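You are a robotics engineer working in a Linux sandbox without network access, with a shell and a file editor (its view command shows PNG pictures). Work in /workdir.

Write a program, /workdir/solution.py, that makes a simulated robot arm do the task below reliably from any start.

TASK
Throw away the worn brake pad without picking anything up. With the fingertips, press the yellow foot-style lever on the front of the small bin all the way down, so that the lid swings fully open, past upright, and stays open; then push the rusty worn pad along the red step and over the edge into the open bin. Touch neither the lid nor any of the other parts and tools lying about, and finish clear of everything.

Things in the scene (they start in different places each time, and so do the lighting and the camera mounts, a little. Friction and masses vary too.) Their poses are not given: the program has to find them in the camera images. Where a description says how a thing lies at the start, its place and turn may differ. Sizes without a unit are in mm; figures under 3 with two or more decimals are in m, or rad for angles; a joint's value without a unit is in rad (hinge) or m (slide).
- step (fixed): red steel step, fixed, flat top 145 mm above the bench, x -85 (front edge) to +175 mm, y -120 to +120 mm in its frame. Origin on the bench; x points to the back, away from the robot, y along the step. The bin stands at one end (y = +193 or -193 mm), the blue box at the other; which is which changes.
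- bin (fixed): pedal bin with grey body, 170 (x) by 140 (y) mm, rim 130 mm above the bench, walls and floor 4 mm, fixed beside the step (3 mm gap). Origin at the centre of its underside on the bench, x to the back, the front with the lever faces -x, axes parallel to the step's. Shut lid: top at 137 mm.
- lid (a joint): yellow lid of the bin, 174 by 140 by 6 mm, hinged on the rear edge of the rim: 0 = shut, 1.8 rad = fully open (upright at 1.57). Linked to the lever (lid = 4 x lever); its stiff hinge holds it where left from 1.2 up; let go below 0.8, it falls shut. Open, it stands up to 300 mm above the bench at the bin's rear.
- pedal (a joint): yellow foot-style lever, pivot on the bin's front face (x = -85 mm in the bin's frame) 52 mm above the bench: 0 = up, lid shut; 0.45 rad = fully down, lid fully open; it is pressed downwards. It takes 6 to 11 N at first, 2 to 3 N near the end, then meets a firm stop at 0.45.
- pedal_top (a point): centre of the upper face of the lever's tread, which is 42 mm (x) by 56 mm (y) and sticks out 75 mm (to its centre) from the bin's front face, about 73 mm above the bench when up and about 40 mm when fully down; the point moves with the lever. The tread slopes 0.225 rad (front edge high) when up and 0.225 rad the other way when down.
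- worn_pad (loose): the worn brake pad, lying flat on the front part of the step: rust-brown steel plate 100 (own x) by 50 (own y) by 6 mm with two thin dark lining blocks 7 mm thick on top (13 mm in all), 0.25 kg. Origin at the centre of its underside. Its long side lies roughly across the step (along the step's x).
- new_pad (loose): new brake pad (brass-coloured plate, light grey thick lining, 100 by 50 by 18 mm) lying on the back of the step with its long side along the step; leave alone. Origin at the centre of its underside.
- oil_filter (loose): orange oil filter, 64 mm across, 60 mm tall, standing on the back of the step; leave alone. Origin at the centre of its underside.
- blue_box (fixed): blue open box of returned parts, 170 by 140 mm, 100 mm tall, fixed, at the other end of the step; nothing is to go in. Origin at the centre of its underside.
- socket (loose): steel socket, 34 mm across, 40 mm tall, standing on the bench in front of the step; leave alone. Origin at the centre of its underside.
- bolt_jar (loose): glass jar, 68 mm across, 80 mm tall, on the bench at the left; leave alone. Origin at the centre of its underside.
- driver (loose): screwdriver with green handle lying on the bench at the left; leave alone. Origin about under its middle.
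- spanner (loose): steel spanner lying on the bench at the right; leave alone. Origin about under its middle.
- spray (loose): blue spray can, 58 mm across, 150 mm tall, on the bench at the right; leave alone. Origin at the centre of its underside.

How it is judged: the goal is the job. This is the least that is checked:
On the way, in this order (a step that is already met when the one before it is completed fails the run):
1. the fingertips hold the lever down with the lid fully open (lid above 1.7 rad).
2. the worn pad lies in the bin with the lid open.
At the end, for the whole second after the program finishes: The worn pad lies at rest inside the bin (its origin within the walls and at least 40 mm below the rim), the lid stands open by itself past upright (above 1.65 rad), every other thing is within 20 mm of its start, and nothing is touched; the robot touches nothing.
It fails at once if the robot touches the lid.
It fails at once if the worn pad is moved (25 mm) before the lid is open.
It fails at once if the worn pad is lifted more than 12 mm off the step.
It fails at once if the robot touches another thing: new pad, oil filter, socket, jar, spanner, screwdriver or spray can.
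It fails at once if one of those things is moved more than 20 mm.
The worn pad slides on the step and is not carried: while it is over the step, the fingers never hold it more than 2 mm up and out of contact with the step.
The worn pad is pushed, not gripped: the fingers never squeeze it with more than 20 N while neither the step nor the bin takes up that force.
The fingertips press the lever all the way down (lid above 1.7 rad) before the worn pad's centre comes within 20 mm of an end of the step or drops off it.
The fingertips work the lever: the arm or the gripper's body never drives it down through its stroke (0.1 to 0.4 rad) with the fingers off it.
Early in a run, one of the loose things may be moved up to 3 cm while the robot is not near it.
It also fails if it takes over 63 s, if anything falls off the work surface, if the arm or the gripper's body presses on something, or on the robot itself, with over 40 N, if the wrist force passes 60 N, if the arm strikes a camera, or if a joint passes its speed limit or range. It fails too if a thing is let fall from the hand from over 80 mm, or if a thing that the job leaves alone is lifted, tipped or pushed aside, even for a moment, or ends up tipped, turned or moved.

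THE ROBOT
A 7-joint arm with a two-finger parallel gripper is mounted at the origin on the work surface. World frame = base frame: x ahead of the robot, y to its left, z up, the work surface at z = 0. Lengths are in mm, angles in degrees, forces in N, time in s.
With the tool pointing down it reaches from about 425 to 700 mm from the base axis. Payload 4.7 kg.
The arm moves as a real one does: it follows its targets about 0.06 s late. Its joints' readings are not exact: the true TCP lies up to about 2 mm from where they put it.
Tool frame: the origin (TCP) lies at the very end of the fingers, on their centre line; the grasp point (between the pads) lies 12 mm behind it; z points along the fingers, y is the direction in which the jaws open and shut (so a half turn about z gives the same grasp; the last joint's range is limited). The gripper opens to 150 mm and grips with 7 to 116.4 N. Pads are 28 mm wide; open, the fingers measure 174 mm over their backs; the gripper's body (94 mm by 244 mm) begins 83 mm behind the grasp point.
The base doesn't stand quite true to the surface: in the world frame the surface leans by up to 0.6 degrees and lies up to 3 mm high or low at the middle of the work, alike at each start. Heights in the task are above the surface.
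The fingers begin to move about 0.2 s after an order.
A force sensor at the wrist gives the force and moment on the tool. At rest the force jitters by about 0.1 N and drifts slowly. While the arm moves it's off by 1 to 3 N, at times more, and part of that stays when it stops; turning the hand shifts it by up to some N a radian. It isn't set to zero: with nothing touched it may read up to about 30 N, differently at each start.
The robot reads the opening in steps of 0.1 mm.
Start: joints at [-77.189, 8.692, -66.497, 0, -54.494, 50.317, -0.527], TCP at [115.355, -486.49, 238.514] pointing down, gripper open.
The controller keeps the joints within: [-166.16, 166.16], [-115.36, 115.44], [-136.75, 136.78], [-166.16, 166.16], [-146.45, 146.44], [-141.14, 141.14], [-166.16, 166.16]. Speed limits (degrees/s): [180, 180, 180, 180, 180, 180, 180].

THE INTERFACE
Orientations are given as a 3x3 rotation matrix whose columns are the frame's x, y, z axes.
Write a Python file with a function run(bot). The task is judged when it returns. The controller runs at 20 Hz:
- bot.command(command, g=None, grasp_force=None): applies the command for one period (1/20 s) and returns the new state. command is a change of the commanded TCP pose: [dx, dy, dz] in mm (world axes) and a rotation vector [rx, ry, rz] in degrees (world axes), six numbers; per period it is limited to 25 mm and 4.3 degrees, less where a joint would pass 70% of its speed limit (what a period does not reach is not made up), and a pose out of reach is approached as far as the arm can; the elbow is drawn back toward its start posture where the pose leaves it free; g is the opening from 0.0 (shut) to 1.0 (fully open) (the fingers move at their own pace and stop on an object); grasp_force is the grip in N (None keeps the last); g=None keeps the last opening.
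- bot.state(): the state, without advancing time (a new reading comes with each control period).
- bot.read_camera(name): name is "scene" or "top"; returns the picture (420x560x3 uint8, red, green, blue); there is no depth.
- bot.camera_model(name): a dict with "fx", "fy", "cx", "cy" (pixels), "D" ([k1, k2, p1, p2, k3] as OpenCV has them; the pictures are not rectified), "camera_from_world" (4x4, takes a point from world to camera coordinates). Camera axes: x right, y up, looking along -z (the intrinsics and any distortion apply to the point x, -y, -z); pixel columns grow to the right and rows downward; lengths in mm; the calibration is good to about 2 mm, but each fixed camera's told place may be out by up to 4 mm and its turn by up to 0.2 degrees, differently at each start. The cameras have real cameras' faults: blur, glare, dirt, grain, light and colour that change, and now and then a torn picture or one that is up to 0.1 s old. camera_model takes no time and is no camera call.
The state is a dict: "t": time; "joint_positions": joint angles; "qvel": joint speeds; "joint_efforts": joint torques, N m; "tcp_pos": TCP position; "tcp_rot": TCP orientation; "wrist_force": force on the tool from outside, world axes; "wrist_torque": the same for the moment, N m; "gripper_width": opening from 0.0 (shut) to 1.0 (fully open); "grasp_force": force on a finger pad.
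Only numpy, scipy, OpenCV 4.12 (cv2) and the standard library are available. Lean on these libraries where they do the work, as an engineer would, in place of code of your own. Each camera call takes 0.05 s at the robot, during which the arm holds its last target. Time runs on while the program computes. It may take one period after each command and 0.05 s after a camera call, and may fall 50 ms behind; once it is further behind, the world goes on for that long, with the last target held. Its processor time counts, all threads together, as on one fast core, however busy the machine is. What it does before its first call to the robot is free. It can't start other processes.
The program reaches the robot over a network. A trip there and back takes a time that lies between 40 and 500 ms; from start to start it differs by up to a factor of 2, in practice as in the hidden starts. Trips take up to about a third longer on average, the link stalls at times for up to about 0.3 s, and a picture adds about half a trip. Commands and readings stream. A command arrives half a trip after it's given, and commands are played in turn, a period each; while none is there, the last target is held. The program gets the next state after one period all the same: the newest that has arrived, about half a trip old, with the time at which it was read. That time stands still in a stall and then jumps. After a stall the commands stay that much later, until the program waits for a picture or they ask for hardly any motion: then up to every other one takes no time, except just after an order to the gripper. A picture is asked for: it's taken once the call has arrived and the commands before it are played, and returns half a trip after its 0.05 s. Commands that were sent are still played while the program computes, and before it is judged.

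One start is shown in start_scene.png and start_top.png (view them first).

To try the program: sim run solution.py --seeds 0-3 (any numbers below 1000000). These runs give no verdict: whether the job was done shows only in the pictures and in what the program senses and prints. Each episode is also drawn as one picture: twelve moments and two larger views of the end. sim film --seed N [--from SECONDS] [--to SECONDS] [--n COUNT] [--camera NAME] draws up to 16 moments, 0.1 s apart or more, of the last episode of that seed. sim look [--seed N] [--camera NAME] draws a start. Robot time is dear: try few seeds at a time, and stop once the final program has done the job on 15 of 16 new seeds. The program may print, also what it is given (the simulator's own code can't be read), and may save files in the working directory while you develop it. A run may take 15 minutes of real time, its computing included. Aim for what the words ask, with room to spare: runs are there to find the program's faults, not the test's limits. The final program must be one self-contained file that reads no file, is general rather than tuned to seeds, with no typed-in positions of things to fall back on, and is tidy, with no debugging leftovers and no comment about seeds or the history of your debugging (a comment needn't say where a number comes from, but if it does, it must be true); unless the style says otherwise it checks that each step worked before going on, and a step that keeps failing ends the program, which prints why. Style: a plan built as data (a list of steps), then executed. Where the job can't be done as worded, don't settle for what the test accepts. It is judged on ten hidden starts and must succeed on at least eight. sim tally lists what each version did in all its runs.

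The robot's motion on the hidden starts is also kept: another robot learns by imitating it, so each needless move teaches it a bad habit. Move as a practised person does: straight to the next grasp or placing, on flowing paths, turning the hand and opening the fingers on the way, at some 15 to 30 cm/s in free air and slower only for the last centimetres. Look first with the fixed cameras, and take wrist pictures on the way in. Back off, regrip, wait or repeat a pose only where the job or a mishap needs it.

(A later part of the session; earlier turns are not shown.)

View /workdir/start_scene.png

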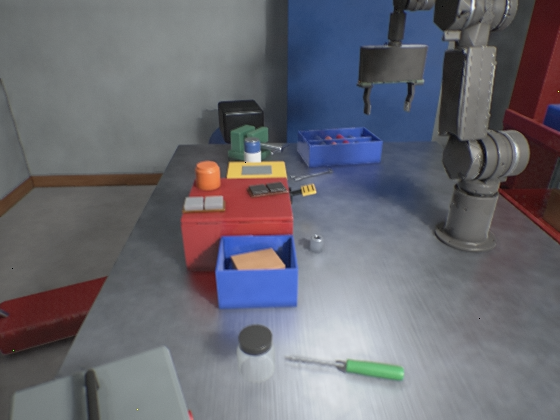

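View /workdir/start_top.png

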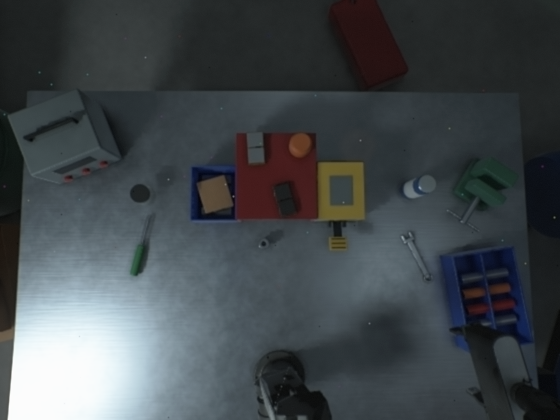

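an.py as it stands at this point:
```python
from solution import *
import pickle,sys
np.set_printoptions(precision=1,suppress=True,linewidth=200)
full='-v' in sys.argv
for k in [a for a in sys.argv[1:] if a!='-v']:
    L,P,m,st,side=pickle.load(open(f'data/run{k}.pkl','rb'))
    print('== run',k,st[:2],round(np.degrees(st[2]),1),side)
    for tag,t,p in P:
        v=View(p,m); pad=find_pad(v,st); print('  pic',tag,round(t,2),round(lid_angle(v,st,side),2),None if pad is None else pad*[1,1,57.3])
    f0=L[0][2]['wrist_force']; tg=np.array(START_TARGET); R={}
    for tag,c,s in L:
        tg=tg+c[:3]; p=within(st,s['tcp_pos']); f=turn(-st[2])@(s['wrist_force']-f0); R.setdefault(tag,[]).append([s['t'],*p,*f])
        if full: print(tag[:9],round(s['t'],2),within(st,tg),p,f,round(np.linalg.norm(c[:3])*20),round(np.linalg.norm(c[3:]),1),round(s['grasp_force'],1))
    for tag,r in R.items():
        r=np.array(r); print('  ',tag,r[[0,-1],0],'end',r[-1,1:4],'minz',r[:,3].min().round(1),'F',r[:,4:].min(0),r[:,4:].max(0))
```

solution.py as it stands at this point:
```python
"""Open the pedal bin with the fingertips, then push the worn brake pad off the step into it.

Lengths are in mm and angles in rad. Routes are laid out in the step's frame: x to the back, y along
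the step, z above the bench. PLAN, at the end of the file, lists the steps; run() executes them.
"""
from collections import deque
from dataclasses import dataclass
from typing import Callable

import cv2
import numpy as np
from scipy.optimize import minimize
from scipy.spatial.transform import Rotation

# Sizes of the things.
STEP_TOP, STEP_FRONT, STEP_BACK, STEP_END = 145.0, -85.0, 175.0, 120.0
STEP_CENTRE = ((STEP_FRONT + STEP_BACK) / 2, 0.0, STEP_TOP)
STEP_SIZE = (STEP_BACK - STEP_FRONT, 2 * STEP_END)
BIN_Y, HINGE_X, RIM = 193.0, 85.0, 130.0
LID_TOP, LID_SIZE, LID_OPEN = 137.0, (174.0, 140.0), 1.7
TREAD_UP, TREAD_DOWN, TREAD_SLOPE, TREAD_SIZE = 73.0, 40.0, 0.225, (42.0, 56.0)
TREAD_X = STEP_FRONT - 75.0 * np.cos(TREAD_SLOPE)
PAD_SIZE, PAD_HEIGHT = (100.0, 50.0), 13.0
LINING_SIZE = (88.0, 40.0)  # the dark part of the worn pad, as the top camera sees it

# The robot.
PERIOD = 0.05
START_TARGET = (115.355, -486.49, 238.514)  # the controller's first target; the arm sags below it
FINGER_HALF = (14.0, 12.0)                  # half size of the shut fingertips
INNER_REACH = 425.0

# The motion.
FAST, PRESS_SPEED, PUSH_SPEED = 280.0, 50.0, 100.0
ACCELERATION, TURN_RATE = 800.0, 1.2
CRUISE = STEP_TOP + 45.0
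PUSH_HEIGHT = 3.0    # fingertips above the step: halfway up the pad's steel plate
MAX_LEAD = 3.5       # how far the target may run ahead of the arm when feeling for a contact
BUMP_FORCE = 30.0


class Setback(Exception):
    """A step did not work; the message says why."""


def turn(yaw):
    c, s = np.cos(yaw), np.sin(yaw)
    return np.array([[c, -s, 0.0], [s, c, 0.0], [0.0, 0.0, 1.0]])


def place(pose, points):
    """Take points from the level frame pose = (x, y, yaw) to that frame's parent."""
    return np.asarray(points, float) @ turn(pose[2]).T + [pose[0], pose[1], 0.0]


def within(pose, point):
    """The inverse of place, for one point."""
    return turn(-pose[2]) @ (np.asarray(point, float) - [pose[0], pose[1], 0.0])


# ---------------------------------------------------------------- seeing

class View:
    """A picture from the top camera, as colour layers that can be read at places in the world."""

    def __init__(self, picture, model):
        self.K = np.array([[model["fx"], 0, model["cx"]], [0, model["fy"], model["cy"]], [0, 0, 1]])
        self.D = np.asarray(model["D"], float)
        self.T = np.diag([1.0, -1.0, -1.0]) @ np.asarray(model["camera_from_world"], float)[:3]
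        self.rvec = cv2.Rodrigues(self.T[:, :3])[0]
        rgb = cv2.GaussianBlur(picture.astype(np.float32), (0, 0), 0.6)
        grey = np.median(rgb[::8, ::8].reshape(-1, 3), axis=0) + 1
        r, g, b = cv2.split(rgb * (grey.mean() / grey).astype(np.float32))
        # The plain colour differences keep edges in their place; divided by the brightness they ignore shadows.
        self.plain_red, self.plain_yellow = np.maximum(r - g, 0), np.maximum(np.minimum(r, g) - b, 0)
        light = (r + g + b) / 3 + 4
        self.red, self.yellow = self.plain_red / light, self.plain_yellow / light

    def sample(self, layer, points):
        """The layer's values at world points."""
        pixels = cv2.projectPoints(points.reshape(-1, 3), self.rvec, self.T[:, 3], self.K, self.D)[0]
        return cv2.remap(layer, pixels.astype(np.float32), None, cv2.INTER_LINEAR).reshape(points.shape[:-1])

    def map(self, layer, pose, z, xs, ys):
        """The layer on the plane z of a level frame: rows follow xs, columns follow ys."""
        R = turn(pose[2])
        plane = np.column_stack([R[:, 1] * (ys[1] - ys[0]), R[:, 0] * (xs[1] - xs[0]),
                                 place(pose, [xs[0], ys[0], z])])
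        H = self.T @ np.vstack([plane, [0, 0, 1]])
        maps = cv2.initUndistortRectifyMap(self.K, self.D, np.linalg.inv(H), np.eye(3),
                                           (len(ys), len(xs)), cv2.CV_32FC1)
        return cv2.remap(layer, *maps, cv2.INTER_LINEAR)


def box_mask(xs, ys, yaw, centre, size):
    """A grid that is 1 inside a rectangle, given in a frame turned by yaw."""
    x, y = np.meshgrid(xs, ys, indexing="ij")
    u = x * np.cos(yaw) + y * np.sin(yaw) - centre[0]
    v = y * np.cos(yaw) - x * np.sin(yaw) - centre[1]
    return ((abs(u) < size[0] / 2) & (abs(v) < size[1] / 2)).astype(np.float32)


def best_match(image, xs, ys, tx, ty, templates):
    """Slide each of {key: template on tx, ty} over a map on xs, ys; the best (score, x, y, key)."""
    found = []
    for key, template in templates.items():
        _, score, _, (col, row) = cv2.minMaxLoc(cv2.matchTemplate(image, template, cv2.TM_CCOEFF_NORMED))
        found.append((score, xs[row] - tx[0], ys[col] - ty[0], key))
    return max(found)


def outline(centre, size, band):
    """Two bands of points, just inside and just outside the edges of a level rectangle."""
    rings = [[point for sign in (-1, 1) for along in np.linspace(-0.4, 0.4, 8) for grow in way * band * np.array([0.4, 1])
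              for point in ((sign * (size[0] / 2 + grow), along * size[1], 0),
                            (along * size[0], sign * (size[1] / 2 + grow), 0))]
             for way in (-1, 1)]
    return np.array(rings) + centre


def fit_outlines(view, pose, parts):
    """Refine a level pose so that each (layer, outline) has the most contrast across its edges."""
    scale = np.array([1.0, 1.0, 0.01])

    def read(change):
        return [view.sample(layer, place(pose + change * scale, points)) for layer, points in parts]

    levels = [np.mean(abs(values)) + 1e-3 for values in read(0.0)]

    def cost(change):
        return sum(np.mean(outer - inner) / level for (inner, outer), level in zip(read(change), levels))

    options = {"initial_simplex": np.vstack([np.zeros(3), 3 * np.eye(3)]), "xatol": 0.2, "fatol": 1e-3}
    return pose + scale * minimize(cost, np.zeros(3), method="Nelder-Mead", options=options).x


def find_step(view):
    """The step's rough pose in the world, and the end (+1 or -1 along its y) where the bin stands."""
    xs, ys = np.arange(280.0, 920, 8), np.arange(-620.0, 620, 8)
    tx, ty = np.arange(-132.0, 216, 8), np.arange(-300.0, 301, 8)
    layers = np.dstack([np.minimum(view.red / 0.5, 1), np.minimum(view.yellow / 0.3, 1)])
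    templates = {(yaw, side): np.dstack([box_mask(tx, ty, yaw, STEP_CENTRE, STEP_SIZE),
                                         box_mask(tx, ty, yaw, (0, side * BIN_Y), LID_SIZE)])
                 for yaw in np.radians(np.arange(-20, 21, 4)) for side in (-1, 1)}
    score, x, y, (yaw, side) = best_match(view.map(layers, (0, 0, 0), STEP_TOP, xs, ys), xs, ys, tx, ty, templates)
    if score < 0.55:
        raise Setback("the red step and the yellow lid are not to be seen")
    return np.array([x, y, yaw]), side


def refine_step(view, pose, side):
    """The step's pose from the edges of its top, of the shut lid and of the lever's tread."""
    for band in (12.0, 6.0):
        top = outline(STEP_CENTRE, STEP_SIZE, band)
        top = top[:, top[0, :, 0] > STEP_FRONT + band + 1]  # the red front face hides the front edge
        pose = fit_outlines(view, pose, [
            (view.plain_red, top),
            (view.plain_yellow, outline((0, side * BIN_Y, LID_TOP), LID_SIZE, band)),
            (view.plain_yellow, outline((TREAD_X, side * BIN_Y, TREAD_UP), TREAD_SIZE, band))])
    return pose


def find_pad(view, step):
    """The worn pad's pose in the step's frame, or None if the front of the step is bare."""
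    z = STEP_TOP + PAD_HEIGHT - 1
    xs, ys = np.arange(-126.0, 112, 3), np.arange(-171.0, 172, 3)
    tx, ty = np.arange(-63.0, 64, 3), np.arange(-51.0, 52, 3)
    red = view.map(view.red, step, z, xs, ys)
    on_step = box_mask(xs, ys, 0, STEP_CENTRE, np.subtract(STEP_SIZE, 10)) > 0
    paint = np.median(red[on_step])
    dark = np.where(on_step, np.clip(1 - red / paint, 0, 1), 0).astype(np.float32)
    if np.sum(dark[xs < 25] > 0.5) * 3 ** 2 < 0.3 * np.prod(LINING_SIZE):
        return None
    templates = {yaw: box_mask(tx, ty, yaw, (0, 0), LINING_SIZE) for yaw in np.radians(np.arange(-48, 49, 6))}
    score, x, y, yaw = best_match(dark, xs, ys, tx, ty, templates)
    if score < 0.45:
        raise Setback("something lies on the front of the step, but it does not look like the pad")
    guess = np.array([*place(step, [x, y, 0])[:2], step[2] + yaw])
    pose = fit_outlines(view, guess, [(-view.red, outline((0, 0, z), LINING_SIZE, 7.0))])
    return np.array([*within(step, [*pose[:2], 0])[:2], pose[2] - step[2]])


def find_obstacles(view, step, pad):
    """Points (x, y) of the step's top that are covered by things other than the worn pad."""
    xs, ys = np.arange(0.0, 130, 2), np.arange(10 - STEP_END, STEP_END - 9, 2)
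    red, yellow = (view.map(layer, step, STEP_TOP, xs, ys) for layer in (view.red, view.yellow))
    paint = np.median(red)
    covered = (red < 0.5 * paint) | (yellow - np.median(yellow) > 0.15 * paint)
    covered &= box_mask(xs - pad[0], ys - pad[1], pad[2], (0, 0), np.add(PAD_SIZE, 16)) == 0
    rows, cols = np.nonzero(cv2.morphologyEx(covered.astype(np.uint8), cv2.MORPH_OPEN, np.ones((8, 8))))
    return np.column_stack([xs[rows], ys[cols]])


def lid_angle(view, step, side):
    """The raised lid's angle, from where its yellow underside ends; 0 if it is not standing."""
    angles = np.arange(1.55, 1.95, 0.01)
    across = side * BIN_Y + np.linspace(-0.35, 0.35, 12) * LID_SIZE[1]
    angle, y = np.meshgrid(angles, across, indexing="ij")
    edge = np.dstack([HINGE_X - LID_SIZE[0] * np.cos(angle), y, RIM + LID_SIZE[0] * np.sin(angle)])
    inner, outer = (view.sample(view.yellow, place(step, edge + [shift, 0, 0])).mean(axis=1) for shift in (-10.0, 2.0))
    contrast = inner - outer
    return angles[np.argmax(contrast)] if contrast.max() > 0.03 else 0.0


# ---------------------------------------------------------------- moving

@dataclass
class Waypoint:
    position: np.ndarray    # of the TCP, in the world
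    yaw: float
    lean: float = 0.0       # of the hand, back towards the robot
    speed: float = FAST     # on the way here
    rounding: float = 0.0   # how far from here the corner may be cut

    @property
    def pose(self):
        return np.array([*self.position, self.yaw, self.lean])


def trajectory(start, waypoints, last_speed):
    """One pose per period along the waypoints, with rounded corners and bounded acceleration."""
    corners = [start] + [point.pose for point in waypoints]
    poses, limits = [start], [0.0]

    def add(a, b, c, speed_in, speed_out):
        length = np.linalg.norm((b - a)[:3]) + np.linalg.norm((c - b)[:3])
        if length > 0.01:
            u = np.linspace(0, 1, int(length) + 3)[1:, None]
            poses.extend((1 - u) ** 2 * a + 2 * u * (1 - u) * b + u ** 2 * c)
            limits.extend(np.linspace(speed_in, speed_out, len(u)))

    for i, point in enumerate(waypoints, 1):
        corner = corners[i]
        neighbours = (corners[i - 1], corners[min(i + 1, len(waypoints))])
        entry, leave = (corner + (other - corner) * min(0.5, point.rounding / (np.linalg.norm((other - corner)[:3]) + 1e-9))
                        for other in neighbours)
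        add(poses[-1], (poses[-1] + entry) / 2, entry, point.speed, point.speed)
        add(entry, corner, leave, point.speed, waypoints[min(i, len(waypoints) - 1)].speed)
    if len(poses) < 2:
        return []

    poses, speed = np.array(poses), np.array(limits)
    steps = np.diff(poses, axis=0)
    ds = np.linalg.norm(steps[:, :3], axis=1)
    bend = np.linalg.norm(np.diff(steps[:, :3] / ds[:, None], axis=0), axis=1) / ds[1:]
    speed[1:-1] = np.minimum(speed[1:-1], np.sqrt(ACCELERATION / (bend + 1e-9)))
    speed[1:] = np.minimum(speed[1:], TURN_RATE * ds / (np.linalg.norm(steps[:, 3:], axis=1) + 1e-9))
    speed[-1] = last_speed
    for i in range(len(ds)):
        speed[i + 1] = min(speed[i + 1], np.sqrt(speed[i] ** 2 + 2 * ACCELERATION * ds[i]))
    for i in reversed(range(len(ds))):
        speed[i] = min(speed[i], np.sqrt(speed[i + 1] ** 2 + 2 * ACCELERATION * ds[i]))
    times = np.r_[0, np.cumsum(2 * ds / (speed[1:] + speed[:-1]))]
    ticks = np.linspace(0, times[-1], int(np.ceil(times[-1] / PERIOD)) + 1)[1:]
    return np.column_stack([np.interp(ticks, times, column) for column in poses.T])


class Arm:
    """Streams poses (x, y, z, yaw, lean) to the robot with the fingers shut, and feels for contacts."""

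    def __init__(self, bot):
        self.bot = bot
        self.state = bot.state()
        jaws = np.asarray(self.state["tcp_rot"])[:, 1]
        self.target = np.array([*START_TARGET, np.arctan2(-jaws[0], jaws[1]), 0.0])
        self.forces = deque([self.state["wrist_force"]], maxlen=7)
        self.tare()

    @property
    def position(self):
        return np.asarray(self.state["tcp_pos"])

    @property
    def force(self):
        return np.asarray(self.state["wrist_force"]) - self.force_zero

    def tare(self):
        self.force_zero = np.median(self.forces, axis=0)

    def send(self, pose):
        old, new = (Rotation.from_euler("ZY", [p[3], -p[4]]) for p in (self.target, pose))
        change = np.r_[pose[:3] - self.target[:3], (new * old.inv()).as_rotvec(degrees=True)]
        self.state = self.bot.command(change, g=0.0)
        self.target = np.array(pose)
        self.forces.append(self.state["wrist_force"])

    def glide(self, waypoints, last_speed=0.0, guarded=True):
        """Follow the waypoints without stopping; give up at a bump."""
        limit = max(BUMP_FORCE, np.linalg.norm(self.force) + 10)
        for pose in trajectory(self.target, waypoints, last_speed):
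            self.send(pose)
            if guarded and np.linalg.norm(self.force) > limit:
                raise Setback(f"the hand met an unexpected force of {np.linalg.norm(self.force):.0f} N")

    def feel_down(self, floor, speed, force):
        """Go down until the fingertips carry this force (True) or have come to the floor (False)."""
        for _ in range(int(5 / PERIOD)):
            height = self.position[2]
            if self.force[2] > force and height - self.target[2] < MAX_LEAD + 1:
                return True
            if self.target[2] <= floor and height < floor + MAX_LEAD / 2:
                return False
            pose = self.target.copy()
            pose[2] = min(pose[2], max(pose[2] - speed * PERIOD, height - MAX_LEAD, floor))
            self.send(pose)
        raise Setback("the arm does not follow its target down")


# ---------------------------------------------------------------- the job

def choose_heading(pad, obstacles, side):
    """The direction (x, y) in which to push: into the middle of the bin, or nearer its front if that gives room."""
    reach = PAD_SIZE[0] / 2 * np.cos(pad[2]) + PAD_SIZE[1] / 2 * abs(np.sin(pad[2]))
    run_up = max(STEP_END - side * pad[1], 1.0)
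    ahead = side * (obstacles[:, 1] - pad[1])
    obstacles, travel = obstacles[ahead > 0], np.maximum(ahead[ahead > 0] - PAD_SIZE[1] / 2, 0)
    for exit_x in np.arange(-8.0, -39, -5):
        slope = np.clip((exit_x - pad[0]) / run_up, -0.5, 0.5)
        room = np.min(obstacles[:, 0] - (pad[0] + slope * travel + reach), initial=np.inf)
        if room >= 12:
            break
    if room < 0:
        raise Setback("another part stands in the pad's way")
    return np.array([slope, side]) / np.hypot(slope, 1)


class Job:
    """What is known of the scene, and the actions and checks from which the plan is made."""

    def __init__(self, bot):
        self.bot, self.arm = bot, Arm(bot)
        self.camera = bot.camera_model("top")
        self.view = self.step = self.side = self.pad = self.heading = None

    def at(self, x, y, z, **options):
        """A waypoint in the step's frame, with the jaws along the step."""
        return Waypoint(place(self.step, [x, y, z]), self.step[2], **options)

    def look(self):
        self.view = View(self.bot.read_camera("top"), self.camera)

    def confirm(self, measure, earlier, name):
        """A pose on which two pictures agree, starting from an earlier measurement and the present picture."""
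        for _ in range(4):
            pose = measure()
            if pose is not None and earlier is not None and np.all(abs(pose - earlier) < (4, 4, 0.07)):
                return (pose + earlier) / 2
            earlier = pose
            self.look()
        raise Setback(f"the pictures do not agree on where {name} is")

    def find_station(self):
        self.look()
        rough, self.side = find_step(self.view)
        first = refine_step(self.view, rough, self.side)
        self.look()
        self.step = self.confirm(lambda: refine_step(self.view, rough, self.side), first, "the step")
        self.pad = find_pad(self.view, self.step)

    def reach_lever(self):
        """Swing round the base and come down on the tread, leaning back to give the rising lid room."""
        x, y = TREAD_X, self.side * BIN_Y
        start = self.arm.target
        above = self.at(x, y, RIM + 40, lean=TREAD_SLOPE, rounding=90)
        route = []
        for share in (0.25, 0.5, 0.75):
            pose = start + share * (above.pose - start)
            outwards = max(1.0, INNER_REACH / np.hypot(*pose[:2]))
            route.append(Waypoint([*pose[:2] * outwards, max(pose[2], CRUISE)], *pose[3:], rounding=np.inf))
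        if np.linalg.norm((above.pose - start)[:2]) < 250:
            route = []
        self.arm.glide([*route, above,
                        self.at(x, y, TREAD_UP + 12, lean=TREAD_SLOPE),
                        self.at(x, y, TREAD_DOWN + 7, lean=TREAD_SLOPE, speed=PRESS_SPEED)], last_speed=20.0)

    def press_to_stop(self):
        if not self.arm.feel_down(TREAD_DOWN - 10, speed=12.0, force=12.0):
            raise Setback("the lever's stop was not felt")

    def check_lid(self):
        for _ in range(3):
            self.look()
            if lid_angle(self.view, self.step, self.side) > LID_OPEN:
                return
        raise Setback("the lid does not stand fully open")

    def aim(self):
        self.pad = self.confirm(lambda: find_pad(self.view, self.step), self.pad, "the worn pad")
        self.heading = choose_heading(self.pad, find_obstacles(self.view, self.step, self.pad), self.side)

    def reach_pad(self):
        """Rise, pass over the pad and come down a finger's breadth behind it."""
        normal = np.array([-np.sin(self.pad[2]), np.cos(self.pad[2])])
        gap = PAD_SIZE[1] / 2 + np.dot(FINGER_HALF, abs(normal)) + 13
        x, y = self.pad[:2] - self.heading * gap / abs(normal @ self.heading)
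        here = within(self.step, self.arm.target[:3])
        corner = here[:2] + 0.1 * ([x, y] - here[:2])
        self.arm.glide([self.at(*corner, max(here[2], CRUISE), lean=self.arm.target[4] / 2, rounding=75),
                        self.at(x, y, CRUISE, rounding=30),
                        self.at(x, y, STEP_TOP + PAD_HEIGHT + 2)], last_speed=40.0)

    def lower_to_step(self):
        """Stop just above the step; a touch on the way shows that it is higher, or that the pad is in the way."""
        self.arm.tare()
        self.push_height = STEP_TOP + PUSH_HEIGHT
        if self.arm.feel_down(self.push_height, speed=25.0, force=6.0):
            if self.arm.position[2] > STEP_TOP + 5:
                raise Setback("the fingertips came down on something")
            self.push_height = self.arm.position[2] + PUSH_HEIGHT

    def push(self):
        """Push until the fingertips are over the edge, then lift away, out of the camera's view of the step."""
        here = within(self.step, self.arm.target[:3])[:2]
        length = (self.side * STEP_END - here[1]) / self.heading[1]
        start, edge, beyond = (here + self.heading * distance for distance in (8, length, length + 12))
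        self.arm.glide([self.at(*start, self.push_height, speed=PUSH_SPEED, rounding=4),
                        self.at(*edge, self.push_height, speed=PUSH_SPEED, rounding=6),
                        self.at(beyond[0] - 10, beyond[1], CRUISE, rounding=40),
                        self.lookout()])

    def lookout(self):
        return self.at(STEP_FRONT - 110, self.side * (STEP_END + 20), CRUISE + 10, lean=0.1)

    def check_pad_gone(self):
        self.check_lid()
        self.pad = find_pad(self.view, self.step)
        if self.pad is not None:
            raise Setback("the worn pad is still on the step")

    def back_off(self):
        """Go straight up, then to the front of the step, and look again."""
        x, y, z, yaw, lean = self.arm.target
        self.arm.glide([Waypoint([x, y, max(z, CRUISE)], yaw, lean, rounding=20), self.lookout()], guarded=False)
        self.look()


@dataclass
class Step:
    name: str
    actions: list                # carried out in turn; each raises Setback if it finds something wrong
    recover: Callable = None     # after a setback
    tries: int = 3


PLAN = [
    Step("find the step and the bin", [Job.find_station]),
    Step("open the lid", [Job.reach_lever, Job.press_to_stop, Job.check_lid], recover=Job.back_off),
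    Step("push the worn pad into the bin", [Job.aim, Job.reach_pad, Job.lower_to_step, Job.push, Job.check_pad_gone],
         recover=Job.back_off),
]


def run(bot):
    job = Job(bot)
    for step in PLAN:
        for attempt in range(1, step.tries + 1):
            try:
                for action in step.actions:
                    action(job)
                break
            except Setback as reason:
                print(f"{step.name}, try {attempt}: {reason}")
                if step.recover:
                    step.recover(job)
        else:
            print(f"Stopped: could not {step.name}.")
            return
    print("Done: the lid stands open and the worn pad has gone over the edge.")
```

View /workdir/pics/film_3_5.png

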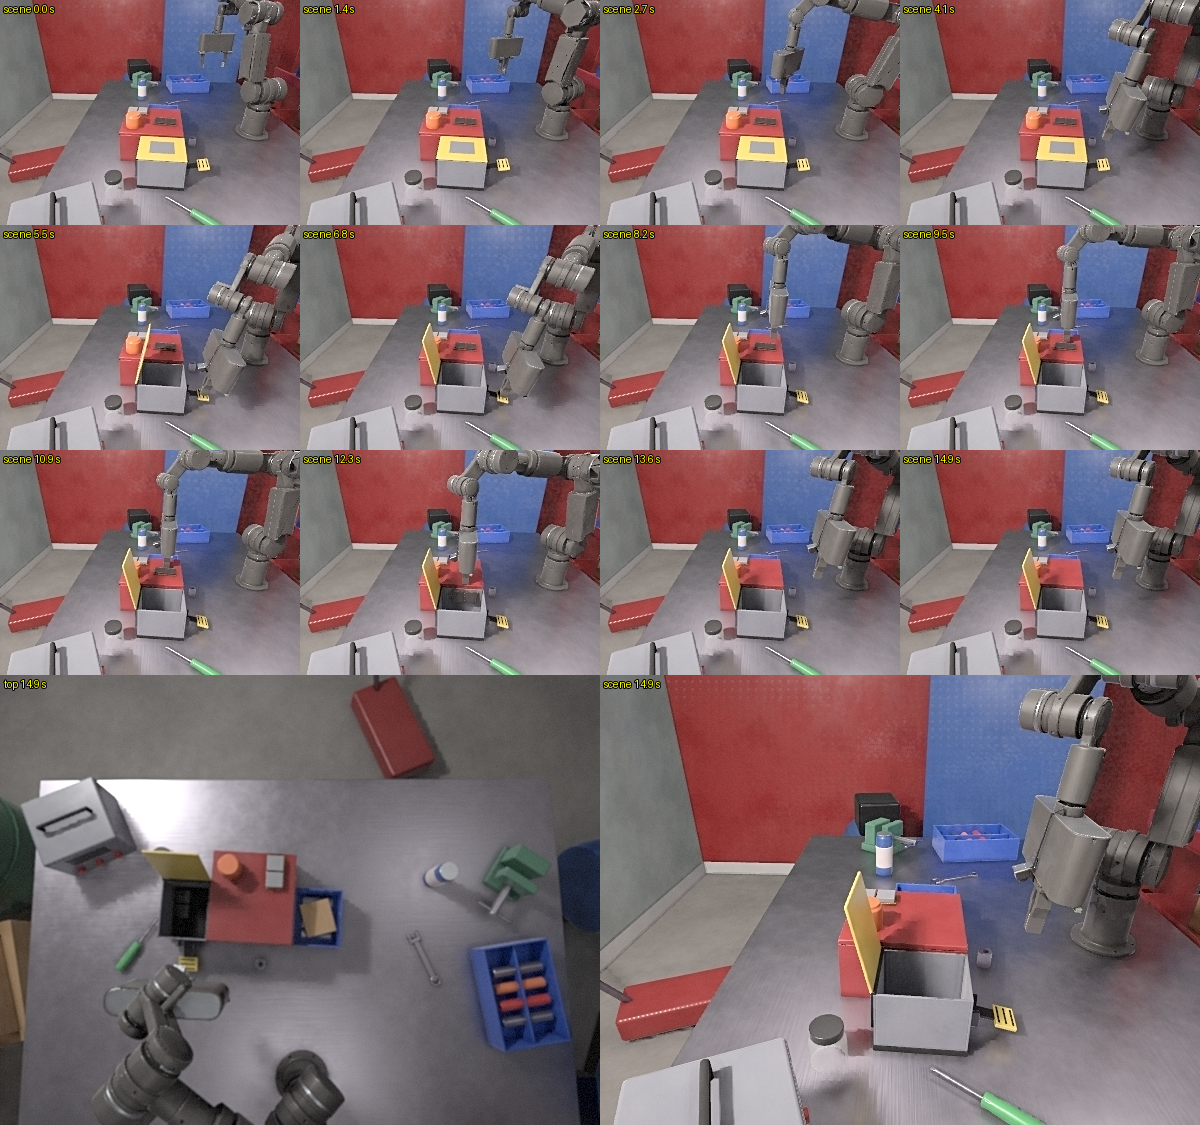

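```bash
cd /workdir; python3 - <<'E'
s=open('solution.py').read()
def rep(a,b):
    global s
    assert s.count(a)==1,a
    s=s.replace(a,b)
rep("TREAD_UP, TREAD_DOWN, TREAD_SLOPE, TREAD_SIZE = 73.0, 40.0, 0.225, (42.0, 56.0)\nTREAD_X = STEP_FRONT - 75.0 * np.cos(TREAD_SLOPE)\n",
"TREAD_X, TREAD_UP, TREAD_DOWN, TREAD_SLOPE, TREAD_SIZE = -157.0, 73.0, 40.0, 0.225, (42.0, 56.0)\n")
rep("ACCELERATION, TURN_RATE = 800.0","ACCELERATION, TURN_RATE = 700.0")
a=s.index("    def glide("); b=s.index("# ---------------------------------------------------------------- the job")
s=s[:a]+'''    def glide(self, waypoints, last_speed=0.0, level=None, guarded=True):
        """Follow the waypoints without stopping, and give up at a bump.

        Where the path runs at the height `level`, the arm's droop is trimmed out from its readings.
        """
        limit = max(BUMP_FORCE, np.linalg.norm(self.force) + 15)
        trim = 0.0
        for pose in trajectory(self.target, waypoints, last_speed):
            if level is not None and abs(pose[2] - level) < 0.1:
                trim += TRIM_GAIN * np.clip(level - self.position[2], -4, 4)
            self.send(pose + [0, 0, trim, 0, 0])
            if guarded and np.linalg.norm(self.force) > limit:
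                raise Setback(f"the hand met an unexpected force of {np.linalg.norm(self.force):.0f} N")

    def feel_down(self, floor, speed, force):
        """Go down until the fingertips carry this force (True) or the floor is reached (False).

        The target never leads the last reading by much, which bounds the force however late that reading is.
        """
        top = self.target[2]
        for _ in range(int(5 / PERIOD)):
            height = self.position[2]
            if self.force[2] > force and height < top + 2:
                return True
            if self.target[2] <= floor:
                return False
            pose = self.target.copy()
            pose[2] = min(pose[2], max(pose[2] - speed * PERIOD, min(height, top) - MAX_LEAD, floor))
            self.send(pose)
        raise Setback("the arm does not follow its target down")


'''+s[b:]
rep("BUMP_FORCE = 30.0\n","TRIM_GAIN = 0.08     # share of a height error that is corrected per period\nBUMP_FORCE = 30.0\n")
rep("TREAD_DOWN + 7, lean=TREAD_SLOPE, speed=PRESS_SPEED)], last_speed=20.0)","TREAD_DOWN + 4, lean=TREAD_SLOPE, speed=PRESS_SPEED)], last_speed=15.0)")
rep("speed=12.0, force=12.0","speed=14.0, force=11.0")
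rep("STEP_TOP + PAD_HEIGHT + 2)], last_speed=40.0)","STEP_TOP + PAD_HEIGHT)], last_speed=30.0)")
rep("speed=25.0, force=6.0","speed=20.0, force=7.0")
rep("                        self.lookout()])\n","                        self.lookout()], level=self.push_height)\n")
open('solution.py','w').write(s)
s=open('an.py').read()
s+='''    r=np.array(R['push']); e=r[(side*r[:,2]<112)&(r[:,3]<160)]; print('   push z',e[::2,3],'\\n   Fz',e[::2,6],'\\n   Fy',e[::2,5])
    q=np.array([s['joint_positions'] for _,_,s in L]); print('   q',q.min(0),q.max(0))
'''
open('an.py','w').write(s)
E
(cat solution.py; echo "TOUCH=False"; cat wrap.txt) > dev.py; sim run dev.py --seeds 11-12; sim run dev.py --seeds 163;  sim run dev.py --seeds 177; python3 an.py 1 2 3 4
```

```text
seed 11: ran (13.72 s)
  peaks (forces smoothed over 0.04 s; joint_speed as a share of its limit): {'wrist_N': 25.84, 'joint_speed': 0.25}
  printed:
    Done: the lid stands open and the worn pad has gone over the edge.
    log 2
seed 12: ran (13.28 s, 0.05 s of it while the program computed)
  peaks (forces smoothed over 0.04 s; joint_speed as a share of its limit): {'wrist_N': 32.8, 'joint_speed': 0.41}
  printed:
    push the worn pad into the bin, try 1: the hand met an unexpected force of 33 N
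    Done: the lid stands open and the worn pad has gone over the edge.
    log 1
seed 11 drawn, picture: /workdir/pics/film_5_11.png
seed 12 drawn, picture: /workdir/pics/film_5_12.png
2 run
seed 163: ran (11.65 s)
  peaks (forces smoothed over 0.04 s; joint_speed as a share of its limit): {'wrist_N': 26.84, 'joint_speed': 0.32}
  printed:
    Done: the lid stands open and the worn pad has gone over the edge.
    log 3
seed 163 drawn, picture: /workdir/pics/film_6_163.png
1 run
seed 177: ran (12.53 s)
  peaks (forces smoothed over 0.04 s; joint_speed as a share of its limit): {'wrist_N': 28.37, 'joint_speed': 0.28}
  printed:
    Done: the lid stands open and the worn pad has gone over the edge.
    log 4
seed 177 drawn, picture: /workdir/pics/film_7_177.png
1 run
== run 1 [596.2 153.2] -5.7 -1
  pic find_station 0.11 0.0 [-24.6  -6.9   0.3]
  pic find_station 0.32 0.0 [-24.7  -6.9   0.4]
  pic check_lid 4.99 1.82 [-24.7  -7.1   1. ]
  pic reach_pad 6.54 1.83 [-24.7  -6.9   0.2]
  pic check_pad_gone 11.95 1.83 None
   reach_lever [0.4 3.9] end [-157.9 -191.7   59.1] minz 59.1 F [-4.9 -2.4 -3.3] [ 2.9 12.7  8.9]
   press_to_stop [4.  4.7] end [-156.6 -192.2   39.5] minz 39.5 F [-5.  -0.4 -1.1] [ 0.8  1.7 10.9]
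   reach_pad [5. 8.] end [-31.9  42.3 175.1] minz 39.3 F [-12.3  -3.4  -4.6] [ 5.3  3.2 26.7]
   lower_to_step [8.1 8.8] end [-31.6  42.2 150. ] minz 150.0 F [-0.8 -0.5 -4. ] [1.1 1.5 0.6]
   push [ 8.8 11.8] end [-189.1 -139.5  205.5] minz 144.7 F [-2.5 -3.2 -3.9] [ 4.3  7.5 26.1]
   push z [148.9 148.2 146.4 145.1 145.  145.6 147.  148.5 149.1 149.3 149.4 149.4 149.4 149.4 149.1 148.6 148.3 147.3] 
   Fz [-1.9 -0.9 -0.1 -0.2 -1.4 -2.8 -2.1 -2.  -1.4 -1.9 -1.7 -0.4  0.1  1.4  0.9  0.7  0.6 -1. ] 
   Fy [ 0.2  0.3  1.   4.4  1.4  2.4  2.2  0.7  1.3  1.6  1.9  2.4  1.6  3.7  3.3  3.4  2.8 -0. ]
   q [ -77.1  -17.8 -116.1   -1.5  -59.    16.6   -3.9] [ 19.1  25.1 -56.2   0.3 -46.   52.2  24.7]
== run 2 [489.6 117.2] -8.1 1
  pic find_station 0.1 0.0 [-23.5 -21.5   5.9]
  pic find_station 0.25 0.0 [-23.5 -21.4   6.5]
  pic check_lid 6.28 1.83 [-23.9 -21.2   4.4]
  pic check_pad_gone 12.4 1.83 None
   reach_lever [0.3 5. ] end [-158.5  193.9   60.5] minz 60.5 F [-4.8 -3.9 -0.5] [ 5.1  3.6 14.9]
   press_to_stop [5.1 6. ] end [-157.2  193.9   36.9] minz 36.9 F [-2.6 -2.   2.5] [ 1.1 -0.  12.6]
   reach_pad [6.3 8.4] end [-24.4 -72.5 169. ] minz 36.7 F [-4.7 -4.9 -1.8] [ 4.1  3.1 24.6]
   lower_to_step [8.4 9. ] end [-29.6 -73.1 149.9] minz 149.9 F [ 0.4 -0.1 -0. ] [1.8 0.8 2.2]
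   push [ 9.1 12.2] end [-193.7  143.   205.6] minz 145.0 F [ -1.2 -10.1  -0.1] [ 4.   2.1 10.7]
   push z [148.6 147.8 146.1 145.1 145.1 145.1 145.  145.1 146.8 148.5 149.5 149.9 149.9 149.8 149.7 149.6 149.3 149.  148.7 148.5 148.3] 
   Fz [1.8 2.3 2.5 7.5 7.5 5.7 4.1 0.4 2.3 2.1 1.5 1.6 1.2 1.  2.4 2.9 3.5 2.8 2.9 1.6 2.6] 
   Fy [  0.2  -0.3  -2.5 -10.1  -6.8  -4.1  -2.3  -0.8   1.9  -0.1  -2.1  -0.2  -0.8  -0.9  -0.8  -1.7  -1.7  -2.1  -2.4  -0.6   0.7]
   q [ -77.1  -14.3 -100.7  -12.1  -59.4   23.8   -0.5] [ 52.5  16.9 -66.2   0.3 -45.2  50.1  64.2]
== run 3 [618.1  23.3] 5.0 -1
  pic find_station 0.13 0.0 [-23.8   3.4  -9.9]
  pic find_station 0.3 0.0 [-24.3   3.5 -11.1]
  pic check_lid 4.23 1.83 [-23.9   3.4 -10.7]
  pic check_pad_gone 10.3 1.83 None
   reach_lever [0.3 3.5] end [-158.2 -192.1   51.2] minz 51.2 F [-7.3 -1.3 -3.7] [ 5.2  4.2 11.5]
   press_to_stop [3.6 4. ] end [-156.7 -192.7   40.3] minz 40.3 F [-6.9  1.3 -1. ] [-2.5  2.9  8.7]
   reach_pad [4.3 6.3] end [-29.1  58.6 172.6] minz 40.2 F [-11.5  -3.2  -4. ] [-0.7  6.5 21.4]
   lower_to_step [6.3 7. ] end [-30.8  58.2 150.7] minz 150.7 F [-3.3  0.4 -2.8] [-0.   0.9 -0.4]
   push [ 7.  10.1] end [-184.1 -142.6  206.3] minz 145.3 F [-4.1 -2.9 -3. ] [ 1.4 14.2  4.7]
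   push z [149.5 147.8 147.4 145.8 145.3 145.3 145.4 145.4 145.5 146.7 148.6 149.4 149.9 149.8 149.8 149.8 149.7 149.3 149.  148.4] 
   Fz [-0.5 -1.3 -0.3 -1.1  2.1  4.7  2.6  1.5 -1.9 -3.  -1.4 -1.8 -2.1 -0.8 -0.7  1.1  0.6 -0.   1.6 -1.2] 
   Fy [0.3 0.4 3.4 0.6 6.1 5.5 5.7 3.7 2.1 2.  1.7 1.5 1.8 1.6 2.3 3.1 3.4 1.8 6.  0.2]
   q [ -77.1   -7.1 -101.    -0.5  -56.4   20.9  -34.9] [  7.2  29.4 -51.6   7.6 -44.1  53.9   2.4]
== run 4 [526.7  15.4] 0.6 1
  pic find_station 0.11 0.0 [-22.7  28.5  -7.3]
  pic find_station 0.28 0.0 [-22.9  28.7  -7.5]
  pic check_lid 5.57 1.85 [-23.1  28.1  -8.7]
  pic check_pad_gone 11.19 1.85 None
   reach_lever [0.3 4.7] end [-159.   194.7   52.2] minz 52.2 F [-6.5 -2.8 -1.8] [ 6.4  8.2 10.5]
   press_to_stop [4.7 5.3] end [-156.8  193.4   39. ] minz 39.0 F [-7.9  0.1  0.7] [-1.7  2.5 16.3]
   reach_pad [5.6 7.5] end [-12.3 -28.  170.6] minz 38.9 F [-14.1  -5.4  -2.3] [-0.1  7.3 23.4]
   lower_to_step [7.6 8.2] end [-14.1 -25.2 150.3] minz 150.3 F [-2.2  0.8 -1.8] [-0.3  1.4  0.8]
   push [ 8.2 10.8] end [-152.4  136.8  202.1] minz 145.6 F [-3.8 -1.5 -1.8] [2.4 4.7 2.5]
   push z [149.2 147.8 146.7 145.6 145.8 146.8 147.8 148.5 148.5 148.5 149.  149.  148.9 148.8 148.8 148.8 148.9 148.6] 
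   Fz [-0.5 -0.3 -0.3  0.6  0.3 -1.1 -1.  -0.9 -1.2 -1.2  0.1  0.5  0.4  0.4 -0.1 -0.1  1.  -0.7] 
   Fy [ 1.5  1.2 -1.4 -1.5  0.3 -0.8  0.1 -0.5 -0.7 -0.7  2.1 -1.1  4.7 -1.2 -1.   0.5 -0.8  0.7]
   q [ -77.1  -15.9 -114.3   -8.3  -58.8   18.6   -3.4] [ 37.2  10.8 -67.    0.3 -47.8  50.1  39.2]
```

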